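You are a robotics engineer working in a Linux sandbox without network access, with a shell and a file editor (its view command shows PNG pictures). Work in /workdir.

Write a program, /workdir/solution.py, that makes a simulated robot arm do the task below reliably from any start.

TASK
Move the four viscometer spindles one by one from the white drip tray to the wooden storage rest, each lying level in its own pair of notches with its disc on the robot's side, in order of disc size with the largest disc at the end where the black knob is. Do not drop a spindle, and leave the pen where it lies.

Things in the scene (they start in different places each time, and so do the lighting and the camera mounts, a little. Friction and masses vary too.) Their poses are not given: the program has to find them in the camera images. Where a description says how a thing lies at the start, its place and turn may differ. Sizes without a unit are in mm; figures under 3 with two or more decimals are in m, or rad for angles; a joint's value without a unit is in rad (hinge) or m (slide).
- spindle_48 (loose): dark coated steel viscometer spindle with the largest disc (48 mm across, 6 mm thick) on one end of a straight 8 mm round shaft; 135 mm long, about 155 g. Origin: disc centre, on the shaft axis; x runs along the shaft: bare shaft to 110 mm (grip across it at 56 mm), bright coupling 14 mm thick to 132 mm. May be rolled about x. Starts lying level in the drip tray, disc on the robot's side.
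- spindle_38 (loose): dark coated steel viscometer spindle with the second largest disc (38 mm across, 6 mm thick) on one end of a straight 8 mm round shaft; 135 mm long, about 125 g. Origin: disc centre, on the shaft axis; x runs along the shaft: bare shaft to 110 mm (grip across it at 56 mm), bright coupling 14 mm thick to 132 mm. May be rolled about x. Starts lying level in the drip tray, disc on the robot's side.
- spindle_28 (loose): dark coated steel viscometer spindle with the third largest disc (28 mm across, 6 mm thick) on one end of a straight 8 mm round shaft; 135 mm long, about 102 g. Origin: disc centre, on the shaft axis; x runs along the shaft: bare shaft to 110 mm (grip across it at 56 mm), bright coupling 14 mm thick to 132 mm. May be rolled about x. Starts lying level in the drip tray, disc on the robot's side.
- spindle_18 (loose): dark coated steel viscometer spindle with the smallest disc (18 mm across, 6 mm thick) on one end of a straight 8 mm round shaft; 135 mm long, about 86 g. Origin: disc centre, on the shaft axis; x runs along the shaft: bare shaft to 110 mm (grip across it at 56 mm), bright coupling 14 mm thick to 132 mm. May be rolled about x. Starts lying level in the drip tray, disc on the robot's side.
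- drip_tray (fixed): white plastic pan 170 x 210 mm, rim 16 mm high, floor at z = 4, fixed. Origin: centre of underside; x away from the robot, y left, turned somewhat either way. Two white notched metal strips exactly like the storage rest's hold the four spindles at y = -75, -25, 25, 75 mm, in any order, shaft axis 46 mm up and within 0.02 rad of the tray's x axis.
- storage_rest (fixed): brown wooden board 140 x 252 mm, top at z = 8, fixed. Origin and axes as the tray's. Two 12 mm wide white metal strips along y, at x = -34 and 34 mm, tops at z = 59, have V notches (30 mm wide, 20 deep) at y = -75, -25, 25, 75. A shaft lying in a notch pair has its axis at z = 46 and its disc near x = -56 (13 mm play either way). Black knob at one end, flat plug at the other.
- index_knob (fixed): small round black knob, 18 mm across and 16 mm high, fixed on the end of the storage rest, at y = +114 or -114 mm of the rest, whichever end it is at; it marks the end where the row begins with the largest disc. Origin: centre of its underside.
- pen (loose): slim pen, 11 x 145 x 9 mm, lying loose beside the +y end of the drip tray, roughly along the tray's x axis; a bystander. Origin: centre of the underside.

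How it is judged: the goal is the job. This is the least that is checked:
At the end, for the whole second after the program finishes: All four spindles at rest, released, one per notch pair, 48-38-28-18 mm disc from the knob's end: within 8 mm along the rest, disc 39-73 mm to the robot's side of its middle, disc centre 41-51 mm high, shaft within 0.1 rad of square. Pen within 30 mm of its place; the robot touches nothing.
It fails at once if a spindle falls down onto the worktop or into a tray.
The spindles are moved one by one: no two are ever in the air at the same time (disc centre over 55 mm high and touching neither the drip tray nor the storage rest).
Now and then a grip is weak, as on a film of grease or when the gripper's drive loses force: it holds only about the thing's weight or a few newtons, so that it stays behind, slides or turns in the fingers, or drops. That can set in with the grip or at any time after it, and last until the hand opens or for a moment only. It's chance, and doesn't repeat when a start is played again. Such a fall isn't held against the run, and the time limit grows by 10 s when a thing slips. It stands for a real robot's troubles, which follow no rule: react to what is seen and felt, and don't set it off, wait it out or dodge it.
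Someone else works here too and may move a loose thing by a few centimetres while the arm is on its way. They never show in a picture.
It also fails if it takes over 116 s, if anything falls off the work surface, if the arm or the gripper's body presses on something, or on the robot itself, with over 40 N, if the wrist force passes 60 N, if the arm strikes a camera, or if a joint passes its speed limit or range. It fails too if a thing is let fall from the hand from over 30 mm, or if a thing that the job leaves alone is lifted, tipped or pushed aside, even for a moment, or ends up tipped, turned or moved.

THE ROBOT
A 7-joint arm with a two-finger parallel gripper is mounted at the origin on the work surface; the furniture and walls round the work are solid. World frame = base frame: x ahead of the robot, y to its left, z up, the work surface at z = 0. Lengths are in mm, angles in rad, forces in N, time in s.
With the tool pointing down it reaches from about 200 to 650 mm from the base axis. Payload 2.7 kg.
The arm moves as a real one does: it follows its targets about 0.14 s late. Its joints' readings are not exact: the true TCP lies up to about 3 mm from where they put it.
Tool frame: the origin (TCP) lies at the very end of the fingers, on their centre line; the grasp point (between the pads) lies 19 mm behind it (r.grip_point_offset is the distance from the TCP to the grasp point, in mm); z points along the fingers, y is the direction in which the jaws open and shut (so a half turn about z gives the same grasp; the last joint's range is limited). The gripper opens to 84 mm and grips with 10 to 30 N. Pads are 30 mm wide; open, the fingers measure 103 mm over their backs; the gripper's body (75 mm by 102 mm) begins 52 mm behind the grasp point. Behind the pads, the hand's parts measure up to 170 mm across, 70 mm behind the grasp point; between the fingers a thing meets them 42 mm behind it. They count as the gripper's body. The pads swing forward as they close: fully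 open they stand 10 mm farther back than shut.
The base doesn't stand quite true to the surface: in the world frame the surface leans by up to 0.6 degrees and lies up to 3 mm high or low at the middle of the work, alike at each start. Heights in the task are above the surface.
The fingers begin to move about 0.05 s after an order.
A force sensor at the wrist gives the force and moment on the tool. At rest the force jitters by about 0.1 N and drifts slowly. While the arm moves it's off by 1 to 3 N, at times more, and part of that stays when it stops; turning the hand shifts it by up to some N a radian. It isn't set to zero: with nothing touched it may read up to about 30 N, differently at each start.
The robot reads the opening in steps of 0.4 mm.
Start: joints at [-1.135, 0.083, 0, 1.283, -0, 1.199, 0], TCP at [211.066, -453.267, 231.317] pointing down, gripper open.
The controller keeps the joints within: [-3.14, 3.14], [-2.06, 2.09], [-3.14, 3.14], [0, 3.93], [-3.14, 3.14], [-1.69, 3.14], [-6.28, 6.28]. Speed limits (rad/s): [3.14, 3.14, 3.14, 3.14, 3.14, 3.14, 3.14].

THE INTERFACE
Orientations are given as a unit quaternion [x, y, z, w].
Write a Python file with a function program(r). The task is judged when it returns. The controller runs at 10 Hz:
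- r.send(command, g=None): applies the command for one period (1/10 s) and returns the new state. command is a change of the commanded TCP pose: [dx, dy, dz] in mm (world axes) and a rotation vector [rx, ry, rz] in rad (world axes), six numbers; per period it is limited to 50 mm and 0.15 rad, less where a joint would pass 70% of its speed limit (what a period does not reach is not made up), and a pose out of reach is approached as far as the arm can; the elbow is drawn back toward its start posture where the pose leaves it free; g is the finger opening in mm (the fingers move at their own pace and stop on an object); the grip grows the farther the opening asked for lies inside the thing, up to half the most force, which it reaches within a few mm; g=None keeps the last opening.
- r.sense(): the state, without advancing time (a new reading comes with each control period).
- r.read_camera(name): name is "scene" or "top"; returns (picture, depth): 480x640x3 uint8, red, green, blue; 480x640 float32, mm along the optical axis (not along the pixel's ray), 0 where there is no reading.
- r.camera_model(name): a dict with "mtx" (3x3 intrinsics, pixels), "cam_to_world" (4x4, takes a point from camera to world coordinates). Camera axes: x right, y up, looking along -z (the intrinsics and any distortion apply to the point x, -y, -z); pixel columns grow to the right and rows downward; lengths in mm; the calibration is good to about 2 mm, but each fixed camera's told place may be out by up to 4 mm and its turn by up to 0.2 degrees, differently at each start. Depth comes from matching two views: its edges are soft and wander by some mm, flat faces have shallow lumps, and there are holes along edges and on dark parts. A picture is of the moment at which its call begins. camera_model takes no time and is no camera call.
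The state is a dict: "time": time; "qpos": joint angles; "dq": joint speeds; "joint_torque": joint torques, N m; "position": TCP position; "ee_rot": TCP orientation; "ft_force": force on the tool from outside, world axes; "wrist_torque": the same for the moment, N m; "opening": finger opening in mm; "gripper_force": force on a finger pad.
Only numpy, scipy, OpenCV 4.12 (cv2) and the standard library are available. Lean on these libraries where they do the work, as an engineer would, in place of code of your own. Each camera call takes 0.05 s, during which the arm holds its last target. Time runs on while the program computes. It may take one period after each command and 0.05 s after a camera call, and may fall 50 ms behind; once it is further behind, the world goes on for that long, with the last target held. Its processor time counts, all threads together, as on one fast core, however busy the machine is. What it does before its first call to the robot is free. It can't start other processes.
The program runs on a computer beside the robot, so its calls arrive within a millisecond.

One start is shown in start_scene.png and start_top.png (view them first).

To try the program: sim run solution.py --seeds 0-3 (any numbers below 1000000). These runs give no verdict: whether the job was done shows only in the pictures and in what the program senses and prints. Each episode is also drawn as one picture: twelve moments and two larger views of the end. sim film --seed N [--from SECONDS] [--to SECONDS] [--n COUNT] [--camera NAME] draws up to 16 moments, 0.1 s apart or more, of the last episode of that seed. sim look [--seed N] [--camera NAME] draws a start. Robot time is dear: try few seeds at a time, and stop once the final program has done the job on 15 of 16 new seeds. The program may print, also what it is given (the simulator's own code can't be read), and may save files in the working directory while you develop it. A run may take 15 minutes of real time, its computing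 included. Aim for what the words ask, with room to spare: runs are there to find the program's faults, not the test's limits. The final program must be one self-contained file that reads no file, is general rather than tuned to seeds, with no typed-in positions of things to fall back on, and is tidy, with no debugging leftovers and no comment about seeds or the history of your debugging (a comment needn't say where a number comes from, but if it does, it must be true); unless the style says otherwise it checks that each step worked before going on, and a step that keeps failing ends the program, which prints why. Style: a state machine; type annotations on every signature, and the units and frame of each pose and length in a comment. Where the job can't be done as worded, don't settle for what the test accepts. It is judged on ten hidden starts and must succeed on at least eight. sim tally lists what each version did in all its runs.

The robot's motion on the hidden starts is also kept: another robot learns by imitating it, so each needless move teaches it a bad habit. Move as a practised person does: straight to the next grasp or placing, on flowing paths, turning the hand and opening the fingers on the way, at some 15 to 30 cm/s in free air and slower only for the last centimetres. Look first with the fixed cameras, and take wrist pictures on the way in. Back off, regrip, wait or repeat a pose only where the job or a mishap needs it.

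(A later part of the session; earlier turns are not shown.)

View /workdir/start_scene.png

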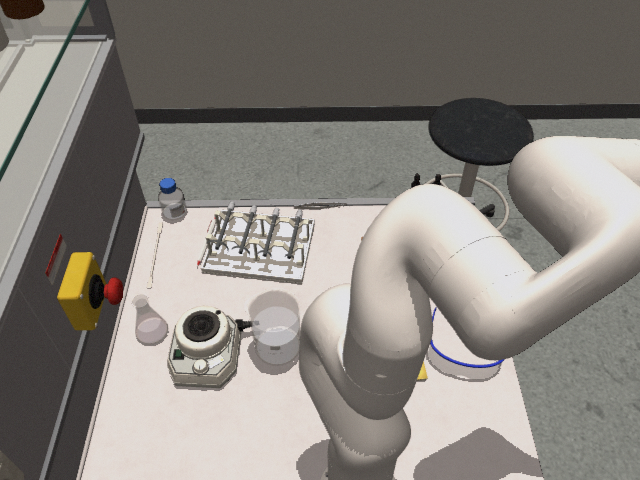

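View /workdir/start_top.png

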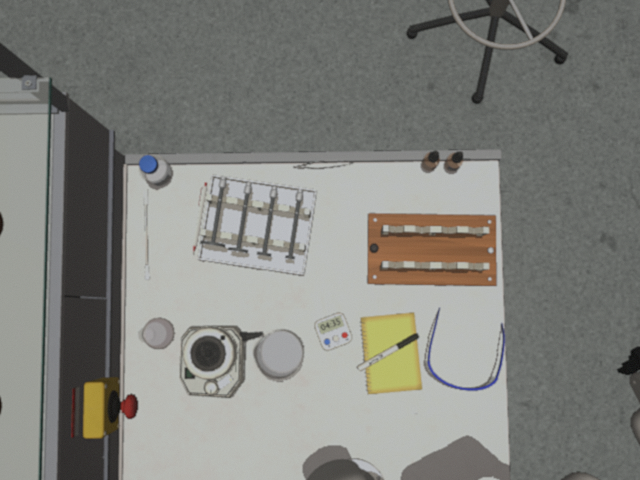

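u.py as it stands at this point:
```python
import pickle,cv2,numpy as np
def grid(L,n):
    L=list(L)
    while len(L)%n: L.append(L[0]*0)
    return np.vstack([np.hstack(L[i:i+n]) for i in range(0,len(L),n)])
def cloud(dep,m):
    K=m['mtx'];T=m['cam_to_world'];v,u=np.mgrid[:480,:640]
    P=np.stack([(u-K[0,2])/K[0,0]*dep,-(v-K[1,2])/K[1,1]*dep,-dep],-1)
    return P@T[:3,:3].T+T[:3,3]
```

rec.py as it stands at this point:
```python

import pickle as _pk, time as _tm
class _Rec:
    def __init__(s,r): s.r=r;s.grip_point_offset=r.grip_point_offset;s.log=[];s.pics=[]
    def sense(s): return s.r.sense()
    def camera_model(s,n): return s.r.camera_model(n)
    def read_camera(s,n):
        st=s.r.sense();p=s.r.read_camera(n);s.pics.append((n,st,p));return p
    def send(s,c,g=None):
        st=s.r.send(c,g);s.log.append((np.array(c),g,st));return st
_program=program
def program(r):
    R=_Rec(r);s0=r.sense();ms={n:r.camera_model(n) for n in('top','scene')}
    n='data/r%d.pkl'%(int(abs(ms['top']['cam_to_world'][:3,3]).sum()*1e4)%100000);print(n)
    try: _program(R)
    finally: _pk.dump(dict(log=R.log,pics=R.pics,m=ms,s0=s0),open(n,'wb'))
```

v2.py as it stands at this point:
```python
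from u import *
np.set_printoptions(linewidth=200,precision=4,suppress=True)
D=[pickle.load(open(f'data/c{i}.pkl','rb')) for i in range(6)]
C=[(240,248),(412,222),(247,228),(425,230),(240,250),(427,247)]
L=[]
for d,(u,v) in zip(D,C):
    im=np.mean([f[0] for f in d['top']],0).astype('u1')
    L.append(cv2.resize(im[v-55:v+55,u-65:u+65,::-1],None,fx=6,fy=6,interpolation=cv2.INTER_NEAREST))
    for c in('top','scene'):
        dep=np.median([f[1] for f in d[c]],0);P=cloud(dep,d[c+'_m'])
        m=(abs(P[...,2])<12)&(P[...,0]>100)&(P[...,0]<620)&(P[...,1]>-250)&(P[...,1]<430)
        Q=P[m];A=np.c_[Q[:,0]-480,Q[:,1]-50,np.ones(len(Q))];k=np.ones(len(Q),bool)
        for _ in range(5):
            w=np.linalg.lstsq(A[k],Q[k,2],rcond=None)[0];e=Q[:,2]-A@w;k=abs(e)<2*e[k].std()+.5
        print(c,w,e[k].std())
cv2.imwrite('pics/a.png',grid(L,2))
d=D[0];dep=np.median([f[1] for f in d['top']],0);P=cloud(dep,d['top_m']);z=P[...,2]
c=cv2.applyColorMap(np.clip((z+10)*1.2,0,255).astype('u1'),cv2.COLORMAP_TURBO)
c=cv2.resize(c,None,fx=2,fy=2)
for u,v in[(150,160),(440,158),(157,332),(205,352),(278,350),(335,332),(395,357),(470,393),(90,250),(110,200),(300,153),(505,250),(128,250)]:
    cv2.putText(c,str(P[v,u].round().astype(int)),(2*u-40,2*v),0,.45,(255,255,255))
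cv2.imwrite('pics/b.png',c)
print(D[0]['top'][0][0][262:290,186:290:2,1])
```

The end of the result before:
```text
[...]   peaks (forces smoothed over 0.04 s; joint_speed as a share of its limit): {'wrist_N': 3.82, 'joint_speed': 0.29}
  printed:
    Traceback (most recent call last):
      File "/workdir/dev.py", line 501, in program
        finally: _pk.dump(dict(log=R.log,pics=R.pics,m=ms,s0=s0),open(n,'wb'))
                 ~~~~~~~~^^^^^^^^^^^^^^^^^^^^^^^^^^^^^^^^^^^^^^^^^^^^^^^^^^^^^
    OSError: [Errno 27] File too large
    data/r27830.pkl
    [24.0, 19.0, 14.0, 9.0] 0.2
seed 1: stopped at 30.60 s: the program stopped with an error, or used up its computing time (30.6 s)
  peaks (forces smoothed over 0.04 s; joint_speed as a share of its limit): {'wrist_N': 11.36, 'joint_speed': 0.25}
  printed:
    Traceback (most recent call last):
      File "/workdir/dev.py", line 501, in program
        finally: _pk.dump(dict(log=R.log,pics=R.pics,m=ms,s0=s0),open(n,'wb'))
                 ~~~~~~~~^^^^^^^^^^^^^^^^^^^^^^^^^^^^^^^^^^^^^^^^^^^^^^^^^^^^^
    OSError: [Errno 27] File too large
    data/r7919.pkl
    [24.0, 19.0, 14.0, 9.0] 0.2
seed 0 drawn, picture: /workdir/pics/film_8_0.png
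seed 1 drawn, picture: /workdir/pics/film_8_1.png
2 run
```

```bash
cd /workdir; ls -la data; rm data/r*.pkl
python3 - <<'E'
s=open('rec.py').read()
s=s.replace("pics=R.pics,","pics=[(c,st,cv2.imencode('.png',p[0])[1],cv2.imencode('.png',(p[1]*2).round().astype('u2'))[1]) for c,st,p in R.pics[:60]],")
open('rec.py','w').write(s)
E
cat >> u.py <<'E'
def load(n):
    d=pickle.load(open(f'data/r{n}.pkl','rb'))
    d['pics']=[(c,st,(cv2.imdecode(a,-1),cv2.imdecode(b,-1).astype('f4')/2)) for c,st,a,b in d['pics']]
    return d
E
cat > lg.py <<'E'
from u import *
import sys
d=pickle.load(open(f'data/r{sys.argv[1]}.pkl','rb'));a,b=map(float,sys.argv[2:4]);s0=d['s0'];p=s0['position'].copy()
f=lambda v,k:' '.join(k%x for x in v)
for c,g,s in d['log']:
    p+=c[:3]
    if a<=s['time']<=b: print('%5.2f'%s['time'],f(s['position'],'%6.1f'),'|',f(p-s['position'],'%5.1f'),'|F',f(s['ft_force']-s0['ft_force'],'%5.1f'),'|T',f(1000*(s['wrist_torque']-s0['wrist_torque']),'%4.0f'),'|',g if g is None else round(g),'%.1f %.1f'%(s['opening'],s['gripper_force']))
E
cat p1_vision.py p2_arm.py proto.py rec.py > dev.py; sim run dev.py --seeds 3-3
```

View /workdir/pics/film_8_1.png

```text
total 206704
drwxr-xr-x 2 agent agent     4096 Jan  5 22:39 .
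drwxr-xr-x 4 agent agent     4096 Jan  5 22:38 ..
-rw-r--r-- 1 agent agent 12904407 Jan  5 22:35 c0.pkl
-rw-r--r-- 1 agent agent 12904407 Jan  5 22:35 c1.pkl
-rw-r--r-- 1 agent agent 12904407 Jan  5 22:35 c2.pkl
-rw-r--r-- 1 agent agent 12904407 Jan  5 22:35 c3.pkl
-rw-r--r-- 1 agent agent 12904407 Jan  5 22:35 c4.pkl
-rw-r--r-- 1 agent agent 12904407 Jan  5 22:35 c5.pkl
-rw-r--r-- 1 agent agent 67108864 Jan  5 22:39 r27830.pkl
-rw-r--r-- 1 agent agent 67108864 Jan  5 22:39 r7919.pkl
seed 3: ran (31.21 s, 0.81 s of it while the program computed)
  peaks (forces smoothed over 0.04 s; joint_speed as a share of its limit): {'wrist_N': 10.05, 'joint_speed': 0.25}
  printed:
    data/r58544.pkl
    [24.0, 19.0, 14.0, 9.0] 0.2
seed 3 drawn, picture: /workdir/pics/film_9_3.png
1 run
```

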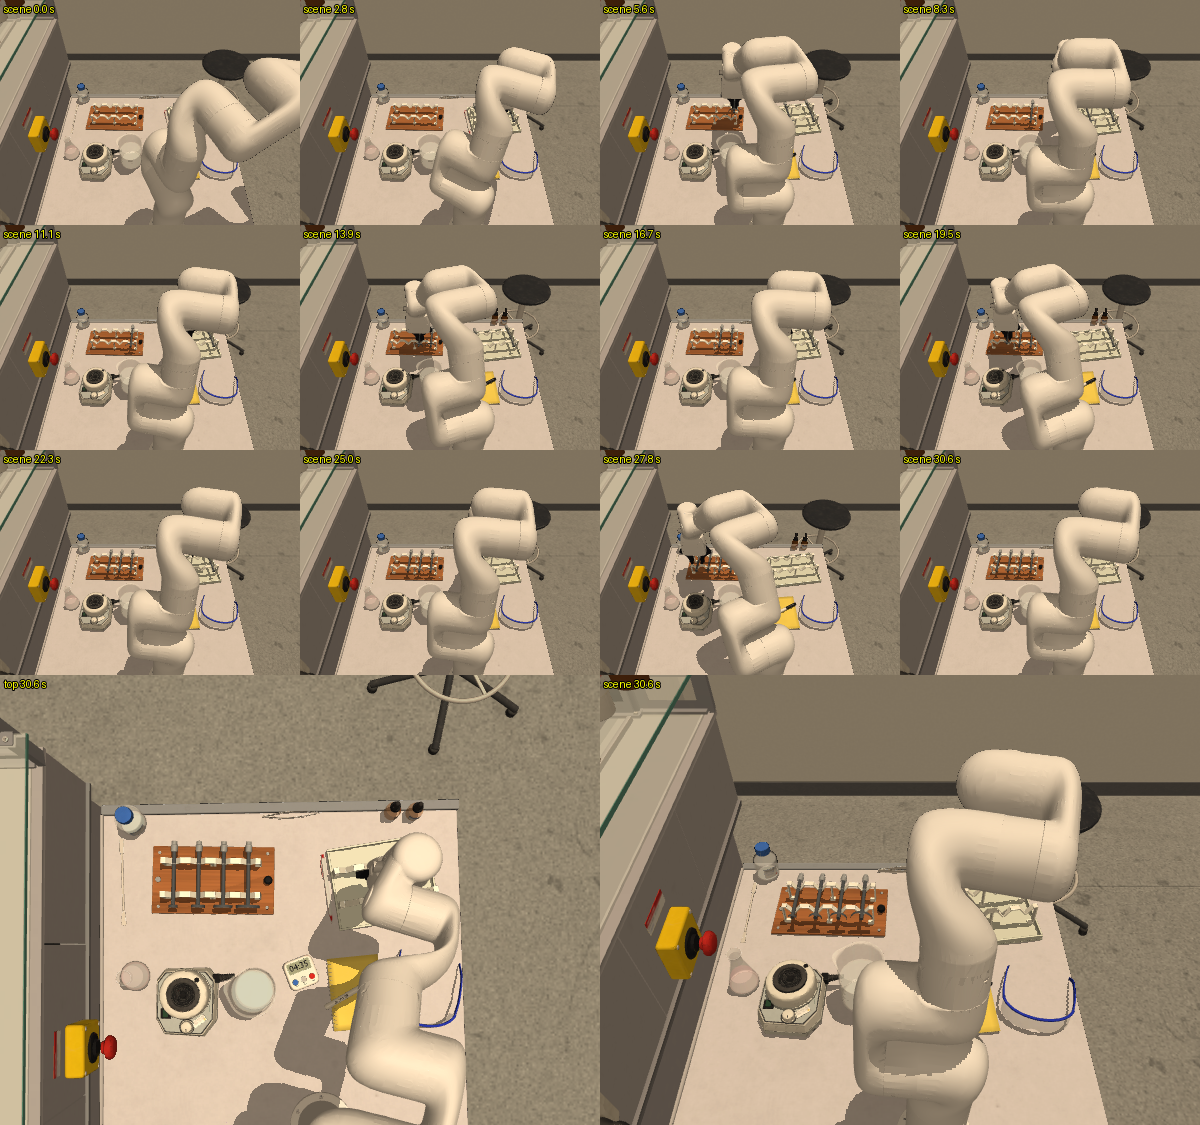

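```bash
cd /workdir; python3 lg.py 58544 1.5 21; cat > v3.py <<'E'
from u import *
import sys
d=load(sys.argv[1]);L=[]
for c,st,p in d['pics'][4:]:
    if c=='top':
        im=p[0][130:340,100:540,::-1].copy();cv2.putText(im,'%.1f %s'%(st['time'],st['position'].round()),(5,12),0,.45,(0,255,255));L.append(im)
cv2.imwrite('pics/a.png',grid(L,4))
E
python3 v3.py 58544
```

View /workdir/pics/a.png

```text
 1.50  382.6 -313.1  151.5 |  21.4  18.0 -10.1 |F  -1.2   0.4  -2.1 |T   -9    3   -6 | 36 35.9 0.0
 1.60  399.5 -299.2  143.7 |  21.4  18.1 -10.1 |F  -1.1  -1.1   2.7 |T   10   -3  -15 | 36 35.9 0.0
 1.70  416.3 -285.4  135.8 |  21.4  18.1 -10.1 |F   1.0   0.2   2.1 |T   -4  -17   -0 | 36 35.9 0.0
 1.80  433.2 -271.6  128.0 |  21.4  18.0 -10.4 |F   0.3  -0.9  -0.1 |T    7  -12  -17 | 36 35.9 0.0
 1.90  450.0 -257.9  119.5 |  20.3  17.3 -14.1 |F   0.3  -1.3  -2.1 |T    8   -4  -23 | 36 35.9 0.0
 2.00  466.1 -245.0  108.2 |  17.0  14.9 -21.4 |F  -0.5   1.0   1.7 |T   13  -22  -11 | 36 35.9 0.0
 2.10  479.5 -234.3   91.6 |   9.9   9.3 -27.8 |F  -1.3   0.3   1.3 |T   30  -25   -4 | 36 35.9 0.0
 2.20  487.3 -227.3   70.9 |   2.9   2.9 -25.1 |F   0.6   0.8  -0.4 |T    9  -26  -32 | 36 35.9 0.0
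 2.30  489.4 -224.4   52.0 |   0.7   0.1 -15.3 |F   1.7  -0.3  -0.9 |T   -4  -12  -23 | 36 35.9 0.0
 2.40  489.5 -223.9   39.9 |   0.6  -0.5  -7.1 |F  -0.4  -0.5   1.1 |T    6    8  -16 | 36 35.9 0.0
 2.50  489.6 -224.0   34.0 |   0.5  -0.4  -3.3 |F  -0.4  -0.7  -0.5 |T    7   -9  -30 | 36 35.9 0.0
 2.60  489.8 -224.1   31.3 |   0.4  -0.2  -0.7 |F  -0.2   0.1  -0.8 |T  -14   -1  -22 | None 35.9 0.0
 2.70  489.9 -224.2   30.5 |   0.2  -0.1   0.1 |F  -0.3   0.1  -0.4 |T   -4    3  -14 | None 35.9 0.0
 2.80  490.1 -224.3   30.5 |   0.1  -0.1   0.1 |F  -0.2  -0.2  -0.3 |T    9   -3  -15 | None 35.9 0.0
 2.90  490.1 -224.3   30.6 |   0.0  -0.0   0.1 |F  -0.2  -0.0  -0.1 |T   -1   11  -26 | 30 30.7 0.0
 3.00  490.1 -224.3   30.6 |   0.0  -0.0   0.0 |F  -0.3  -0.1  -0.1 |T   -1   -4  -20 | 26 26.4 0.0
 3.10  490.1 -224.3   30.6 |   0.0  -0.0   0.0 |F  -0.2  -0.2  -0.1 |T   -0   -7  -20 | 22 22.3 0.0
 3.20  490.1 -224.3   30.6 |   0.0  -0.0   0.0 |F  -0.1  -0.0  -0.1 |T   -2    7  -25 | 18 18.3 0.0
 3.30  490.1 -224.3   30.6 |   0.0   0.0   0.0 |F  -0.1  -0.1  -0.1 |T   -6   -6  -30 | 14 14.3 0.0
 3.40  490.1 -224.3   30.6 |   0.0  -0.0   0.0 |F  -0.1  -0.1  -0.2 |T   19  -18  -19 | 10 10.2 0.1
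 3.50  490.2 -223.2   30.5 |  -0.1  -1.1   0.1 |F  -1.0  -0.7   1.5 |T -155  140 -142 | 6 7.0 13.8
 3.60  490.3 -223.4   30.6 |  -0.2  -1.0   0.0 |F  -0.6   2.5   0.9 |T  395   49 -140 | 0 7.0 15.0
 3.70  490.3 -223.3   30.6 |  -0.2  -1.0   0.0 |F  -0.5   2.5   0.8 |T  391   48 -152 | 0 7.0 14.9
 3.80  490.3 -223.3   30.6 |  -0.2  -1.0   0.0 |F  -0.4   2.4   0.9 |T  411   52 -137 | 0 7.0 14.9
 3.90  490.2 -223.3   30.9 |  -0.0  -1.1   4.2 |F   0.1   1.3  -1.4 |T  188  -39  -55 | None 7.0 14.5
 4.00  489.4 -223.7   34.5 |   0.7  -0.7  13.9 |F  -0.0  -0.9  -2.2 |T   -4  -41  -19 | None 7.0 14.5
 4.10  489.0 -223.5   45.1 |   1.2   2.3  24.5 |F   0.1  -0.5  -2.6 |T  -20  -49  -22 | None 7.0 14.5
 4.20  489.3 -220.8   62.8 |   0.8  11.8  24.2 |F   2.5  -0.7  -2.5 |T  -60  -38   -6 | None 7.0 14.5
 4.30  490.0 -211.2   80.7 |   0.3  24.6  17.1 |F   1.0  -1.6  -0.9 |T -101  -59  -26 | None 7.0 14.5
 4.40  490.6 -192.3   93.4 |  -0.3  33.2   7.8 |F   0.7  -1.1  -0.7 |T  -57  -36  -19 | None 7.0 14.5
 4.50  490.9 -166.9   99.5 |  -0.6  35.5   1.8 |F  -0.6   0.5  -1.6 |T  -21  -42  -12 | None 7.0 14.5
 4.60  490.8 -139.2  100.9 |  -0.5  35.5   0.4 |F  -0.5   0.9  -1.3 |T  -14  -57  -13 | None 7.0 14.5
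 4.70  490.7 -111.3  101.0 |  -0.3  35.4   0.3 |F   0.9   0.4  -0.5 |T   -9  -32  -23 | None 7.0 14.5
 4.80  490.6  -83.5  100.9 |  -0.2  35.3   0.4 |F  -0.3   0.0  -4.8 |T  -10  -48  -20 | None 7.0 14.5
 4.90  490.6  -55.8  100.9 |  -0.1  35.4   0.4 |F  -1.0   1.4  -2.8 |T  -12  -51  -10 | None 7.0 14.5
 5.00  490.7  -28.0  100.9 |  -0.1  35.4   0.4 |F  -0.0  -0.7  -2.3 |T    9  -43  -26 | None 7.0 14.5
 5.10  490.8   -0.3  100.9 |  -0.1  35.5   0.4 |F  -0.7  -2.1  -2.2 |T   -6  -41  -10 | None 7.0 14.5
 5.20  490.8   27.4  100.9 |  -0.1  35.5   0.4 |F  -0.9  -0.8  -2.0 |T   -4  -36  -25 | None 7.0 14.5
 5.30  490.8   55.1  100.8 |  -0.1  35.6   0.5 |F   1.0  -0.2  -3.2 |T   -6  -43   -8 | None 7.0 14.5
 5.40  490.9   82.8  100.9 |  -0.1  35.6   0.4 |F   0.3   0.8  -0.8 |T  -12  -36  -12 | None 7.0 14.5
 5.50  491.0  110.5  100.9 |  -0.1  35.6   0.4 |F  -0.4  -0.6  -2.2 |T    9  -40  -30 | None 7.0 14.5
 5.60  491.0  138.2  100.9 |  -0.1  35.7   0.4 |F   0.0   0.3  -1.5 |T   -5  -52   -9 | None 7.0 14.5
 5.70  491.2  166.0  100.6 |  -0.2  35.5  -2.5 |F  -1.4   1.8   0.1 |T  -12  -44  -12 | None 7.0 14.5
 5.80  491.5  193.2   97.8 |  -0.5  31.1 -10.5 |F  -0.7   0.3  -1.9 |T   29  -47  -21 | None 7.0 14.5
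 5.90  491.6  216.9   89.3 |  -0.6  20.6 -19.7 |F  -2.3   1.8  -0.9 |T   56  -49  -26 | None 7.0 14.6
 6.00  491.4  233.0   74.0 |  -0.4   8.6 -24.8 |F  -1.9   0.8  -2.1 |T   76  -39  -24 | None 7.0 14.6
 6.10  490.7  240.0   55.5 |   0.3   1.6 -18.2 |F   0.2  -0.3  -2.1 |T   38  -43  -19 | None 7.0 14.5
 6.20  490.0  241.4   41.1 |   1.1   0.3  -9.0 |F  -0.9  -1.0  -2.4 |T    5  -37  -24 | None 7.0 14.5
 6.30  490.0  241.5   33.2 |   1.0   0.2  -4.8 |F  -0.7   5.6   4.3 |T  913   20  -66 | None 7.0 15.6
 6.40  491.2  243.4   30.5 |  -0.2  -1.8  -4.4 |F   0.5   5.7   3.4 |T  780   27  -87 | None 7.0 15.5
 6.50  491.7  244.5   28.9 |  -0.7  -2.9  -2.8 |F  -0.0   5.9   5.2 |T  936   23  -97 | None 7.0 15.6
 6.60  491.8  244.9   28.4 |  -0.8  -3.2  -2.3 |F  -0.0   5.9   5.3 |T  919   41 -116 | None 7.0 15.6
 6.70  491.9  244.9   28.3 |  -0.9  -3.3  -2.2 |F  -0.3   5.8   5.2 |T  899   82 -107 | None 7.0 15.6
 6.80  491.5  244.2   27.8 |  -0.5  -2.6  -1.7 |F  -0.0   0.5  -0.9 |T   44    2  -20 | 36 12.8 0.2
 6.90  491.0  242.1   26.4 |   0.0  -0.5  -0.3 |F  -0.0  -0.1  -0.6 |T  -10   12  -13 | 36 27.8 0.0
 7.00  491.0  241.7   26.2 |   0.0  -0.0  -0.0 |F  -0.0  -0.1  -0.1 |T    4   -5  -26 | 36 35.9 0.0
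 7.10  491.0  241.6   26.1 |   0.0  -0.0  -0.0 |F  -0.2   0.1  -0.1 |T    5  -12  -21 | 36 35.9 0.0
 7.20  490.9  241.6   26.5 |   0.1   0.1   3.8 |F  -0.2  -0.1  -0.5 |T    2   -6  -26 | 36 35.9 0.0
 7.40  490.8  241.5   31.4 |   0.3   0.1  11.1 |F  -0.5   0.0  -1.5 |T   10   19  -17 | 36 35.9 0.0
 7.50  490.3  241.0   40.2 |   0.7  -1.3  22.5 |F   1.1   0.1  -0.9 |T    3    8   -3 | 36 35.9 0.0
 7.70  491.2  238.9   63.9 |  -0.4  -9.0  18.2 |F  -0.3  -0.1  -1.3 |T   35    3  -26 | 36 35.9 0.0
 7.80  490.4  231.3   76.8 |   0.0 -20.0  18.1 |F  -1.4  -1.7   0.7 |T   41    4  -16 | 36 35.9 0.0
 8.00  491.1  209.7   95.2 |  -1.2 -24.0   5.5 |F  -0.8   1.1   0.1 |T   74  -17  -17 | 36 35.9 0.0
 8.10  490.3  191.8   99.1 |  -0.9 -32.7   2.2 |F   0.2   0.7   0.7 |T   33    9  -15 | 36 35.9 0.0
 8.30  489.8  157.4  101.4 |  -0.9 -24.8  -0.1 |F  -1.3   1.8   1.6 |T   54  -13  -23 | 36 35.9 0.0
 8.40  489.2  138.8  101.4 |  -0.9 -32.7  -0.1 |F  -1.2  -1.4   1.2 |T   30   -4  -18 | 36 35.9 0.0
 8.60  488.5  104.2  101.3 |  -0.8 -24.8  -0.0 |F   0.2   1.4   0.7 |T   54    4  -20 | 36 35.9 0.0
 8.70  488.1   85.6  101.4 |  -0.9 -32.7  -0.0 |F   0.0   1.0  -0.1 |T   33  -15  -13 | 36 35.9 0.0
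 8.90  487.4   51.2  101.3 |  -0.7 -24.8  -0.0 |F   0.5   0.1  -0.9 |T   65  -19   -5 | 36 35.9 0.0
 9.00  487.1   32.6  101.3 |  -0.9 -32.7  -0.0 |F   1.2  -0.4  -0.3 |T   34   -4   -8 | 36 35.9 0.0
 9.20  486.4   -1.9  101.2 |  -0.7 -24.7  -1.3 |F   0.1   1.3   0.4 |T   56   -2  -15 | 36 35.9 0.0
 9.30  486.4  -20.2   99.5 |  -1.2 -31.0  -7.3 |F  -0.6  -1.0   1.7 |T   27   -0  -10 | 36 35.9 0.0
 9.50  485.5  -52.0   91.2 |  -0.6 -15.2 -12.9 |F   0.6  -0.9   2.0 |T   28   -1  -30 | 36 35.9 0.0
 9.60  486.0  -62.8   81.0 |  -1.3 -11.7 -22.8 |F  -0.2  -0.7   1.8 |T  -14   -2  -10 | 36 35.9 0.0
 9.80  484.4  -74.2   57.4 |   0.3  -0.9 -15.1 |F  -0.8   0.3   1.0 |T    0  -10  -10 | 36 35.9 0.0
 9.90  484.9  -75.0   46.9 |  -0.2  -0.0 -12.4 |F   0.2  -0.7   0.5 |T    9   -9  -16 | 36 35.9 0.0
10.10  484.3  -75.0   34.3 |   0.4  -0.0  -3.4 |F  -0.0   0.3  -0.2 |T  -11    7  -26 | 36 35.9 0.0
10.20  484.6  -75.1   31.8 |   0.1   0.0  -3.0 |F  -0.4   0.1   0.1 |T    4  -18  -19 | 36 35.9 0.0
10.40  484.5  -75.0   28.9 |   0.2  -0.0  -0.0 |F  -0.3   0.0  -0.3 |T    5    9  -21 | None 35.9 0.0
10.50  484.6  -75.1   28.8 |   0.1  -0.0   0.1 |F  -0.4  -0.0   0.1 |T   12   -1  -30 | None 35.9 0.0
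10.60  484.7  -75.1   28.8 |   0.0   0.0   0.0 |F  -0.3   0.0  -0.1 |T   -3    0  -22 | None 35.9 0.0
10.70  484.7  -75.1   28.8 |   0.0   0.0   0.0 |F  -0.2  -0.1  -0.1 |T   -7  -13  -32 | 0 30.0 0.0
10.80  484.7  -75.1   28.8 |   0.0  -0.0   0.0 |F  -0.3   0.0  -0.1 |T   -6   -4  -15 | 0 15.0 0.0
10.90  485.0  -73.1   29.0 |  -0.3  -2.0  -0.2 |F  -0.3   2.3  -0.3 |T  361   24 -104 | 0 7.0 17.4
11.00  484.9  -73.3   28.9 |  -0.3  -1.8  -0.1 |F   0.1   4.5   0.9 |T  718   36 -150 | 0 7.0 17.7
11.10  484.9  -73.3   28.9 |  -0.3  -1.7  -0.1 |F  -0.0   4.5   1.0 |T  728   43 -155 | 0 7.0 17.7
11.20  484.9  -73.3   28.9 |  -0.2  -1.8  -0.1 |F  -0.1   4.6   1.0 |T  718   22 -145 | 0 7.0 17.7
11.30  484.9  -73.3   28.9 |  -0.2  -1.8  -0.1 |F  -0.1   4.5   0.9 |T  717   22 -152 | 0 7.0 17.7
11.40  484.9  -73.3   29.0 |  -0.3  -1.7  -0.1 |F  -0.0   4.6   1.0 |T  728   31 -143 | 0 7.0 17.7
11.50  484.7  -73.4   29.4 |  -0.1  -1.6   4.0 |F  -0.1   2.7  -0.8 |T  406    3 -107 | None 7.0 17.4
11.70  484.1  -74.9   34.1 |   0.6  -0.2  12.3 |F  -0.3   0.1  -2.2 |T    4  -27  -23 | None 7.0 17.1
11.80  483.5  -74.5   43.6 |   1.2   2.2  24.0 |F  -1.4   0.2  -3.5 |T   -6  -36  -14 | None 7.0 17.1
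12.00  484.8  -71.3   68.2 |  -0.0  10.5  17.4 |F   0.3  -0.1  -3.1 |T  -57  -23  -19 | None 7.0 17.1
12.10  484.3  -62.5   80.3 |   0.5  22.9  16.7 |F  -0.6  -1.7  -0.8 |T  -70  -19  -21 | None 7.0 17.1
12.30  485.3  -37.7   96.7 |  -0.3  25.2   4.4 |F  -1.2  -1.4  -0.2 |T -100  -16  -23 | None 7.0 17.1
12.40  485.2  -19.0   99.6 |  -0.1  33.9   1.7 |F   0.3  -0.2  -0.1 |T  -63  -29  -22 | None 7.0 17.2
12.60  485.0   16.7  101.0 |   0.1  25.7   0.3 |F  -0.3  -1.6  -1.4 |T  -85  -22  -20 | None 7.0 17.1
12.70  485.2   35.9  101.0 |   0.0  34.0   0.3 |F   0.6   1.2  -2.0 |T  -54  -19  -24 | None 7.0 17.1
12.90  485.0   71.7  100.9 |   0.3  25.8   0.4 |F   1.2  -0.8  -1.8 |T  -86  -18  -26 | None 7.0 17.1
13.00  485.4   90.8  100.9 |  -0.0  34.1   0.4 |F   0.1  -0.4  -1.7 |T  -64  -31  -10 | None 7.0 17.1
13.20  485.3  126.7  100.5 |   0.3  25.5  -2.5 |F  -1.0  -1.0  -1.6 |T  -69  -16  -22 | None 7.0 17.1
13.30  486.1  145.2   97.7 |  -0.5  29.6 -10.3 |F  -2.1  -2.6  -1.2 |T  -34  -33   -4 | None 7.0 17.2
13.50  485.4  175.4   85.7 |   0.2  12.5 -15.9 |F   0.7   1.1  -0.7 |T  -19  -15   -3 | None 7.0 17.2
13.60  486.4  184.2   73.6 |  -0.7   7.7 -23.9 |F  -0.4  -0.7  -3.4 |T   27  -32  -15 | None 7.0 17.2
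13.80  484.7  191.6   48.8 |   1.0   0.4 -10.9 |F  -0.9  -0.6  -0.4 |T    9  -19  -12 | None 7.0 17.1
13.90  485.3  191.9   40.8 |   0.4   0.0  -8.1 |F  -0.1  -0.5  -2.1 |T   -2  -18  -24 | None 7.0 17.1
14.10  485.4  192.4   32.4 |   0.3  -0.4  -3.5 |F  -0.9   2.6   1.3 |T  366   42  -63 | None 7.0 17.5
14.20  486.2  193.4   30.7 |  -0.5  -1.5  -4.0 |F  -0.2   4.5   3.3 |T  714   21  -71 | None 7.0 17.9
14.40  486.7  194.7   28.8 |  -1.0  -2.8  -2.1 |F   0.1   5.3   4.8 |T  873   22 -101 | None 7.0 18.1
14.50  486.8  194.8   28.7 |  -1.1  -2.9  -2.0 |F  -0.1   5.3   4.9 |T  840   59  -82 | None 7.0 18.1
14.60  486.8  194.8   28.7 |  -1.1  -2.9  -2.0 |F  -0.2   5.3   4.8 |T  856   57  -89 | None 7.0 18.1
14.70  486.4  194.2   28.2 |  -0.7  -2.3  -1.5 |F  -0.6   0.5  -0.2 |T   41   -5  -20 | 36 12.8 0.1
14.80  485.7  192.4   27.0 |  -0.0  -0.5  -0.3 |F  -0.2  -0.5  -0.2 |T   -6   13  -13 | 36 27.8 0.0
14.90  485.7  192.0   26.7 |   0.0  -0.1  -0.0 |F  -0.3  -0.2  -0.2 |T   -2   -1  -16 | 36 35.9 0.0
15.00  485.7  191.9   26.7 |  -0.0  -0.0  -0.0 |F  -0.2   0.0  -0.1 |T   10   -2  -20 | 36 35.9 0.0
15.10  485.5  191.9   27.1 |   0.2   0.1   4.1 |F  -0.2  -0.1   0.2 |T    2   11  -23 | 36 35.9 0.0
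15.20  485.2  191.7   30.9 |   0.5   0.2  13.4 |F  -0.2   0.1  -0.4 |T    5   -3  -22 | 36 35.9 0.0
15.30  484.9  191.3   41.6 |   0.8  -2.0  24.2 |F  -0.7  -1.3  -1.1 |T    3   -0  -10 | 36 35.9 0.0
15.40  485.2  188.8   59.6 |   0.4 -10.9  25.1 |F   0.6   2.7  -1.7 |T   40   -8  -24 | 36 35.9 0.0
15.50  485.8  179.9   78.4 |  -0.2 -22.8  18.2 |F   1.1   1.2   1.0 |T   54   -7  -16 | 36 35.9 0.0
15.60  486.3  162.2   92.4 |  -0.9 -32.3   8.8 |F   0.5   0.9  -1.7 |T   42   -9  -23 | 36 35.9 0.0
15.70  486.5  137.5   99.4 |  -1.2 -35.2   1.9 |F   2.4  -0.6   0.2 |T   15  -13  -20 | 36 35.9 0.0
15.80  486.3  110.2  101.3 |  -1.1 -35.4  -0.0 |F   0.8   0.4  -1.6 |T   -6   -2  -17 | 36 35.9 0.0
15.90  485.9   82.4  101.5 |  -0.8 -35.3  -0.2 |F  -0.3   0.4  -1.2 |T   -6   11  -15 | 36 35.9 0.0
16.00  485.7   54.7  101.4 |  -0.7 -35.2  -0.1 |F   1.2  -0.7  -0.6 |T    3   -4  -14 | 36 35.9 0.0
16.10  485.5   27.1  101.4 |  -0.7 -35.2  -0.1 |F  -1.9   0.7  -3.1 |T    3   -7  -30 | 36 35.9 0.0
16.20  485.5   -0.4  101.4 |  -0.7 -35.3  -0.1 |F  -0.0   0.3  -0.1 |T    3   -4  -13 | 36 35.9 0.0
16.30  485.3  -28.0  101.3 |  -0.6 -35.3  -0.0 |F  -0.6  -0.5   1.9 |T   -4   -6  -18 | 36 35.9 0.0
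16.40  485.2  -55.6  101.3 |  -0.6 -35.3   0.0 |F  -2.4  -0.9  -0.1 |T   -8   -5  -24 | 36 35.9 0.0
16.50  485.1  -83.1  101.3 |  -0.7 -35.3  -0.5 |F  -1.2  -0.5  -0.1 |T   11    1  -10 | 36 35.9 0.0
16.60  485.2 -110.7  100.4 |  -0.9 -34.5  -5.5 |F  -0.8   0.9   0.9 |T   -0   -7  -20 | 36 35.9 0.0
16.70  485.3 -137.0   95.8 |  -1.1 -26.9 -13.8 |F  -0.9  -2.5   2.3 |T  -26   -2  -13 | 36 35.9 0.0
16.80  485.3 -157.6   85.0 |  -1.1 -15.4 -22.5 |F   0.8   0.1  -0.6 |T  -43   -1  -20 | 36 35.9 0.0
16.90  484.9 -169.7   68.2 |  -0.7  -4.6 -23.4 |F  -0.9   0.6  -1.0 |T  -44  -11  -20 | 36 35.9 0.0
17.00  484.0 -173.7   50.9 |   0.2  -0.5 -14.9 |F  -0.2  -0.6  -0.8 |T  -21   -9  -34 | 36 35.9 0.0
17.10  483.5 -174.2   39.3 |   0.7  -0.0  -7.0 |F   0.1   0.9  -0.2 |T   -4  -13  -26 | 36 35.9 0.0
17.20  483.6 -174.2   33.4 |   0.6  -0.1  -3.4 |F   0.2   0.3  -0.6 |T   -7   -7  -18 | 36 35.9 0.0
17.30  483.8 -174.2   30.7 |   0.4  -0.1  -0.7 |F   0.1  -0.3  -0.7 |T   -8  -10  -32 | None 35.9 0.0
17.40  483.9 -174.2   29.9 |   0.2  -0.1   0.1 |F  -0.3  -0.0  -0.4 |T    1    0  -26 | None 35.9 0.0
17.50  484.1 -174.3   29.9 |   0.1  -0.0   0.1 |F  -0.3   0.0  -0.1 |T    2   -2  -22 | None 35.9 0.0
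17.60  484.2 -174.3   30.0 |   0.0  -0.0   0.0 |F  -0.2   0.1  -0.1 |T   -5  -15  -15 | 30 30.7 0.0
17.70  484.2 -174.3   30.0 |   0.0   0.0   0.0 |F  -0.1   0.1  -0.1 |T  -11   -5  -16 | 26 26.4 0.0
17.80  484.2 -174.3   30.0 |   0.0   0.0   0.0 |F  -0.2   0.1   0.0 |T   -4   -1  -24 | 22 22.3 0.0
17.90  484.2 -174.3   30.0 |   0.0   0.0   0.0 |F  -0.2  -0.1  -0.1 |T   19   -6  -18 | 18 18.3 0.0
18.00  484.2 -174.3   30.0 |   0.0  -0.0   0.0 |F  -0.1   0.1  -0.0 |T   -3  -21  -18 | 14 14.3 0.0
18.10  484.2 -174.3   30.0 |   0.0  -0.0   0.0 |F  -0.3   0.1  -0.1 |T    9  -15  -24 | 10 10.2 0.1
18.20  484.3 -173.3   30.0 |  -0.1  -1.0   0.0 |F  -0.3   0.1   0.2 |T   46   48  -91 | 6 7.0 13.6
18.30  484.4 -173.3   30.0 |  -0.2  -0.9   0.0 |F  -0.1   2.2   0.5 |T  339    7  -82 | 0 7.0 15.0
18.40  484.4 -173.3   30.0 |  -0.2  -0.9   0.0 |F  -0.1   2.2   0.6 |T  367    9  -73 | 0 7.0 15.0
18.50  484.4 -173.3   30.0 |  -0.2  -0.9   0.0 |F  -0.1   2.2   0.6 |T  364    5  -86 | 0 7.0 15.0
18.60  484.2 -173.4   30.4 |   0.0  -0.9   4.1 |F   0.2   0.8  -1.4 |T   65  -26  -43 | None 7.0 14.7
18.70  483.5 -173.8   33.9 |   0.7  -0.5  13.3 |F  -0.9   1.0  -3.1 |T   -5    1  -15 | None 7.0 14.6
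18.80  483.2 -173.5   44.2 |   1.0   1.9  23.7 |F  -0.5  -0.1  -2.4 |T  -10   -4   -8 | None 7.0 14.6
18.90  483.5 -171.1   61.5 |   0.6  10.7  24.0 |F   0.7  -0.2  -1.6 |T  -47  -11  -12 | None 7.0 14.7
19.00  484.0 -162.3   79.4 |  -0.2  22.9  17.6 |F  -0.5  -0.8  -0.4 |T  -64   -4  -16 | None 7.0 14.7
19.10  484.3 -144.5   92.5 |  -0.9  32.0   8.6 |F  -1.0  -0.9  -1.3 |T  -62  -15  -23 | None 7.0 14.7
19.20  484.3 -120.0   99.2 |  -1.2  34.7   2.1 |F   0.9  -1.0  -1.4 |T  -16  -25  -27 | None 7.0 14.7
19.30  483.9  -93.0  101.0 |  -1.1  34.9   0.3 |F   1.3  -0.2  -1.5 |T   -6   -8  -19 | None 7.0 14.7
19.40  483.3  -65.6  101.1 |  -0.8  34.8   0.2 |F   1.1  -1.9  -1.8 |T   -1   -2  -16 | None 7.0 14.7
19.50  482.8  -38.4  101.1 |  -0.7  34.7   0.2 |F   1.2  -1.3  -2.7 |T    4  -11  -18 | None 7.0 14.7
19.60  482.5  -11.2  101.0 |  -0.7  34.8   0.3 |F   0.6  -0.3  -0.3 |T   -4   -6  -11 | None 7.0 14.7
19.70  482.1   16.0  101.0 |  -0.7  34.8   0.3 |F   2.0   0.1  -1.3 |T    0  -17  -19 | None 7.0 14.7
19.80  481.8   43.2  101.0 |  -0.7  34.8   0.2 |F   3.0  -2.6   0.3 |T   -6   -4  -26 | None 7.0 14.7
19.90  481.6   70.3  100.5 |  -0.8  34.6  -3.1 |F  -0.4   0.6  -0.5 |T   -3  -16  -20 | None 7.0 14.7
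20.00  481.6   96.8   97.4 |  -1.0  29.7 -10.9 |F  -0.7   1.2  -0.1 |T   20  -20  -24 | None 7.0 14.7
20.10  481.4  119.4   88.4 |  -1.0  19.3 -19.6 |F  -0.1  -0.2  -2.2 |T   52   -0  -19 | None 7.0 14.7
20.20  481.1  134.2   73.3 |  -0.7   8.0 -23.9 |F  -0.2   0.9  -2.3 |T   64  -16  -14 | None 7.0 14.7
20.30  480.2  140.7   55.5 |   0.1   1.5 -17.3 |F  -0.8   2.0  -3.5 |T   30  -18  -12 | None 7.0 14.7
20.40  479.5  142.1   41.9 |   0.9   0.1  -8.8 |F  -1.3  -0.5  -2.7 |T   -2  -20  -26 | None 7.0 14.6
20.50  479.4  142.1   34.4 |   0.9   0.1  -4.9 |F  -0.7  -0.2  -0.6 |T   -3  -13  -20 | None 7.0 14.7
20.60  480.6  143.7   31.3 |  -0.3  -1.4  -4.1 |F  -0.2   5.3   5.0 |T  815   61  -56 | None 7.0 15.5
20.70  481.3  144.7   29.8 |  -1.0  -2.5  -2.5 |F  -0.7   5.7   5.6 |T  974   51  -81 | None 7.0 15.7
20.80  481.5  145.1   29.3 |  -1.2  -2.9  -2.0 |F  -0.2   6.1   5.6 |T  962   83  -86 | None 7.0 15.7
20.90  481.6  145.1   29.2 |  -1.2  -2.9  -2.0 |F  -0.3   6.0   5.5 |T  966   88  -89 | None 7.0 15.7
21.00  481.2  144.5   28.7 |  -0.8  -2.3  -1.5 |F  -0.4   0.7  -0.0 |T   16   -1   -8 | 36 12.8 0.0
```

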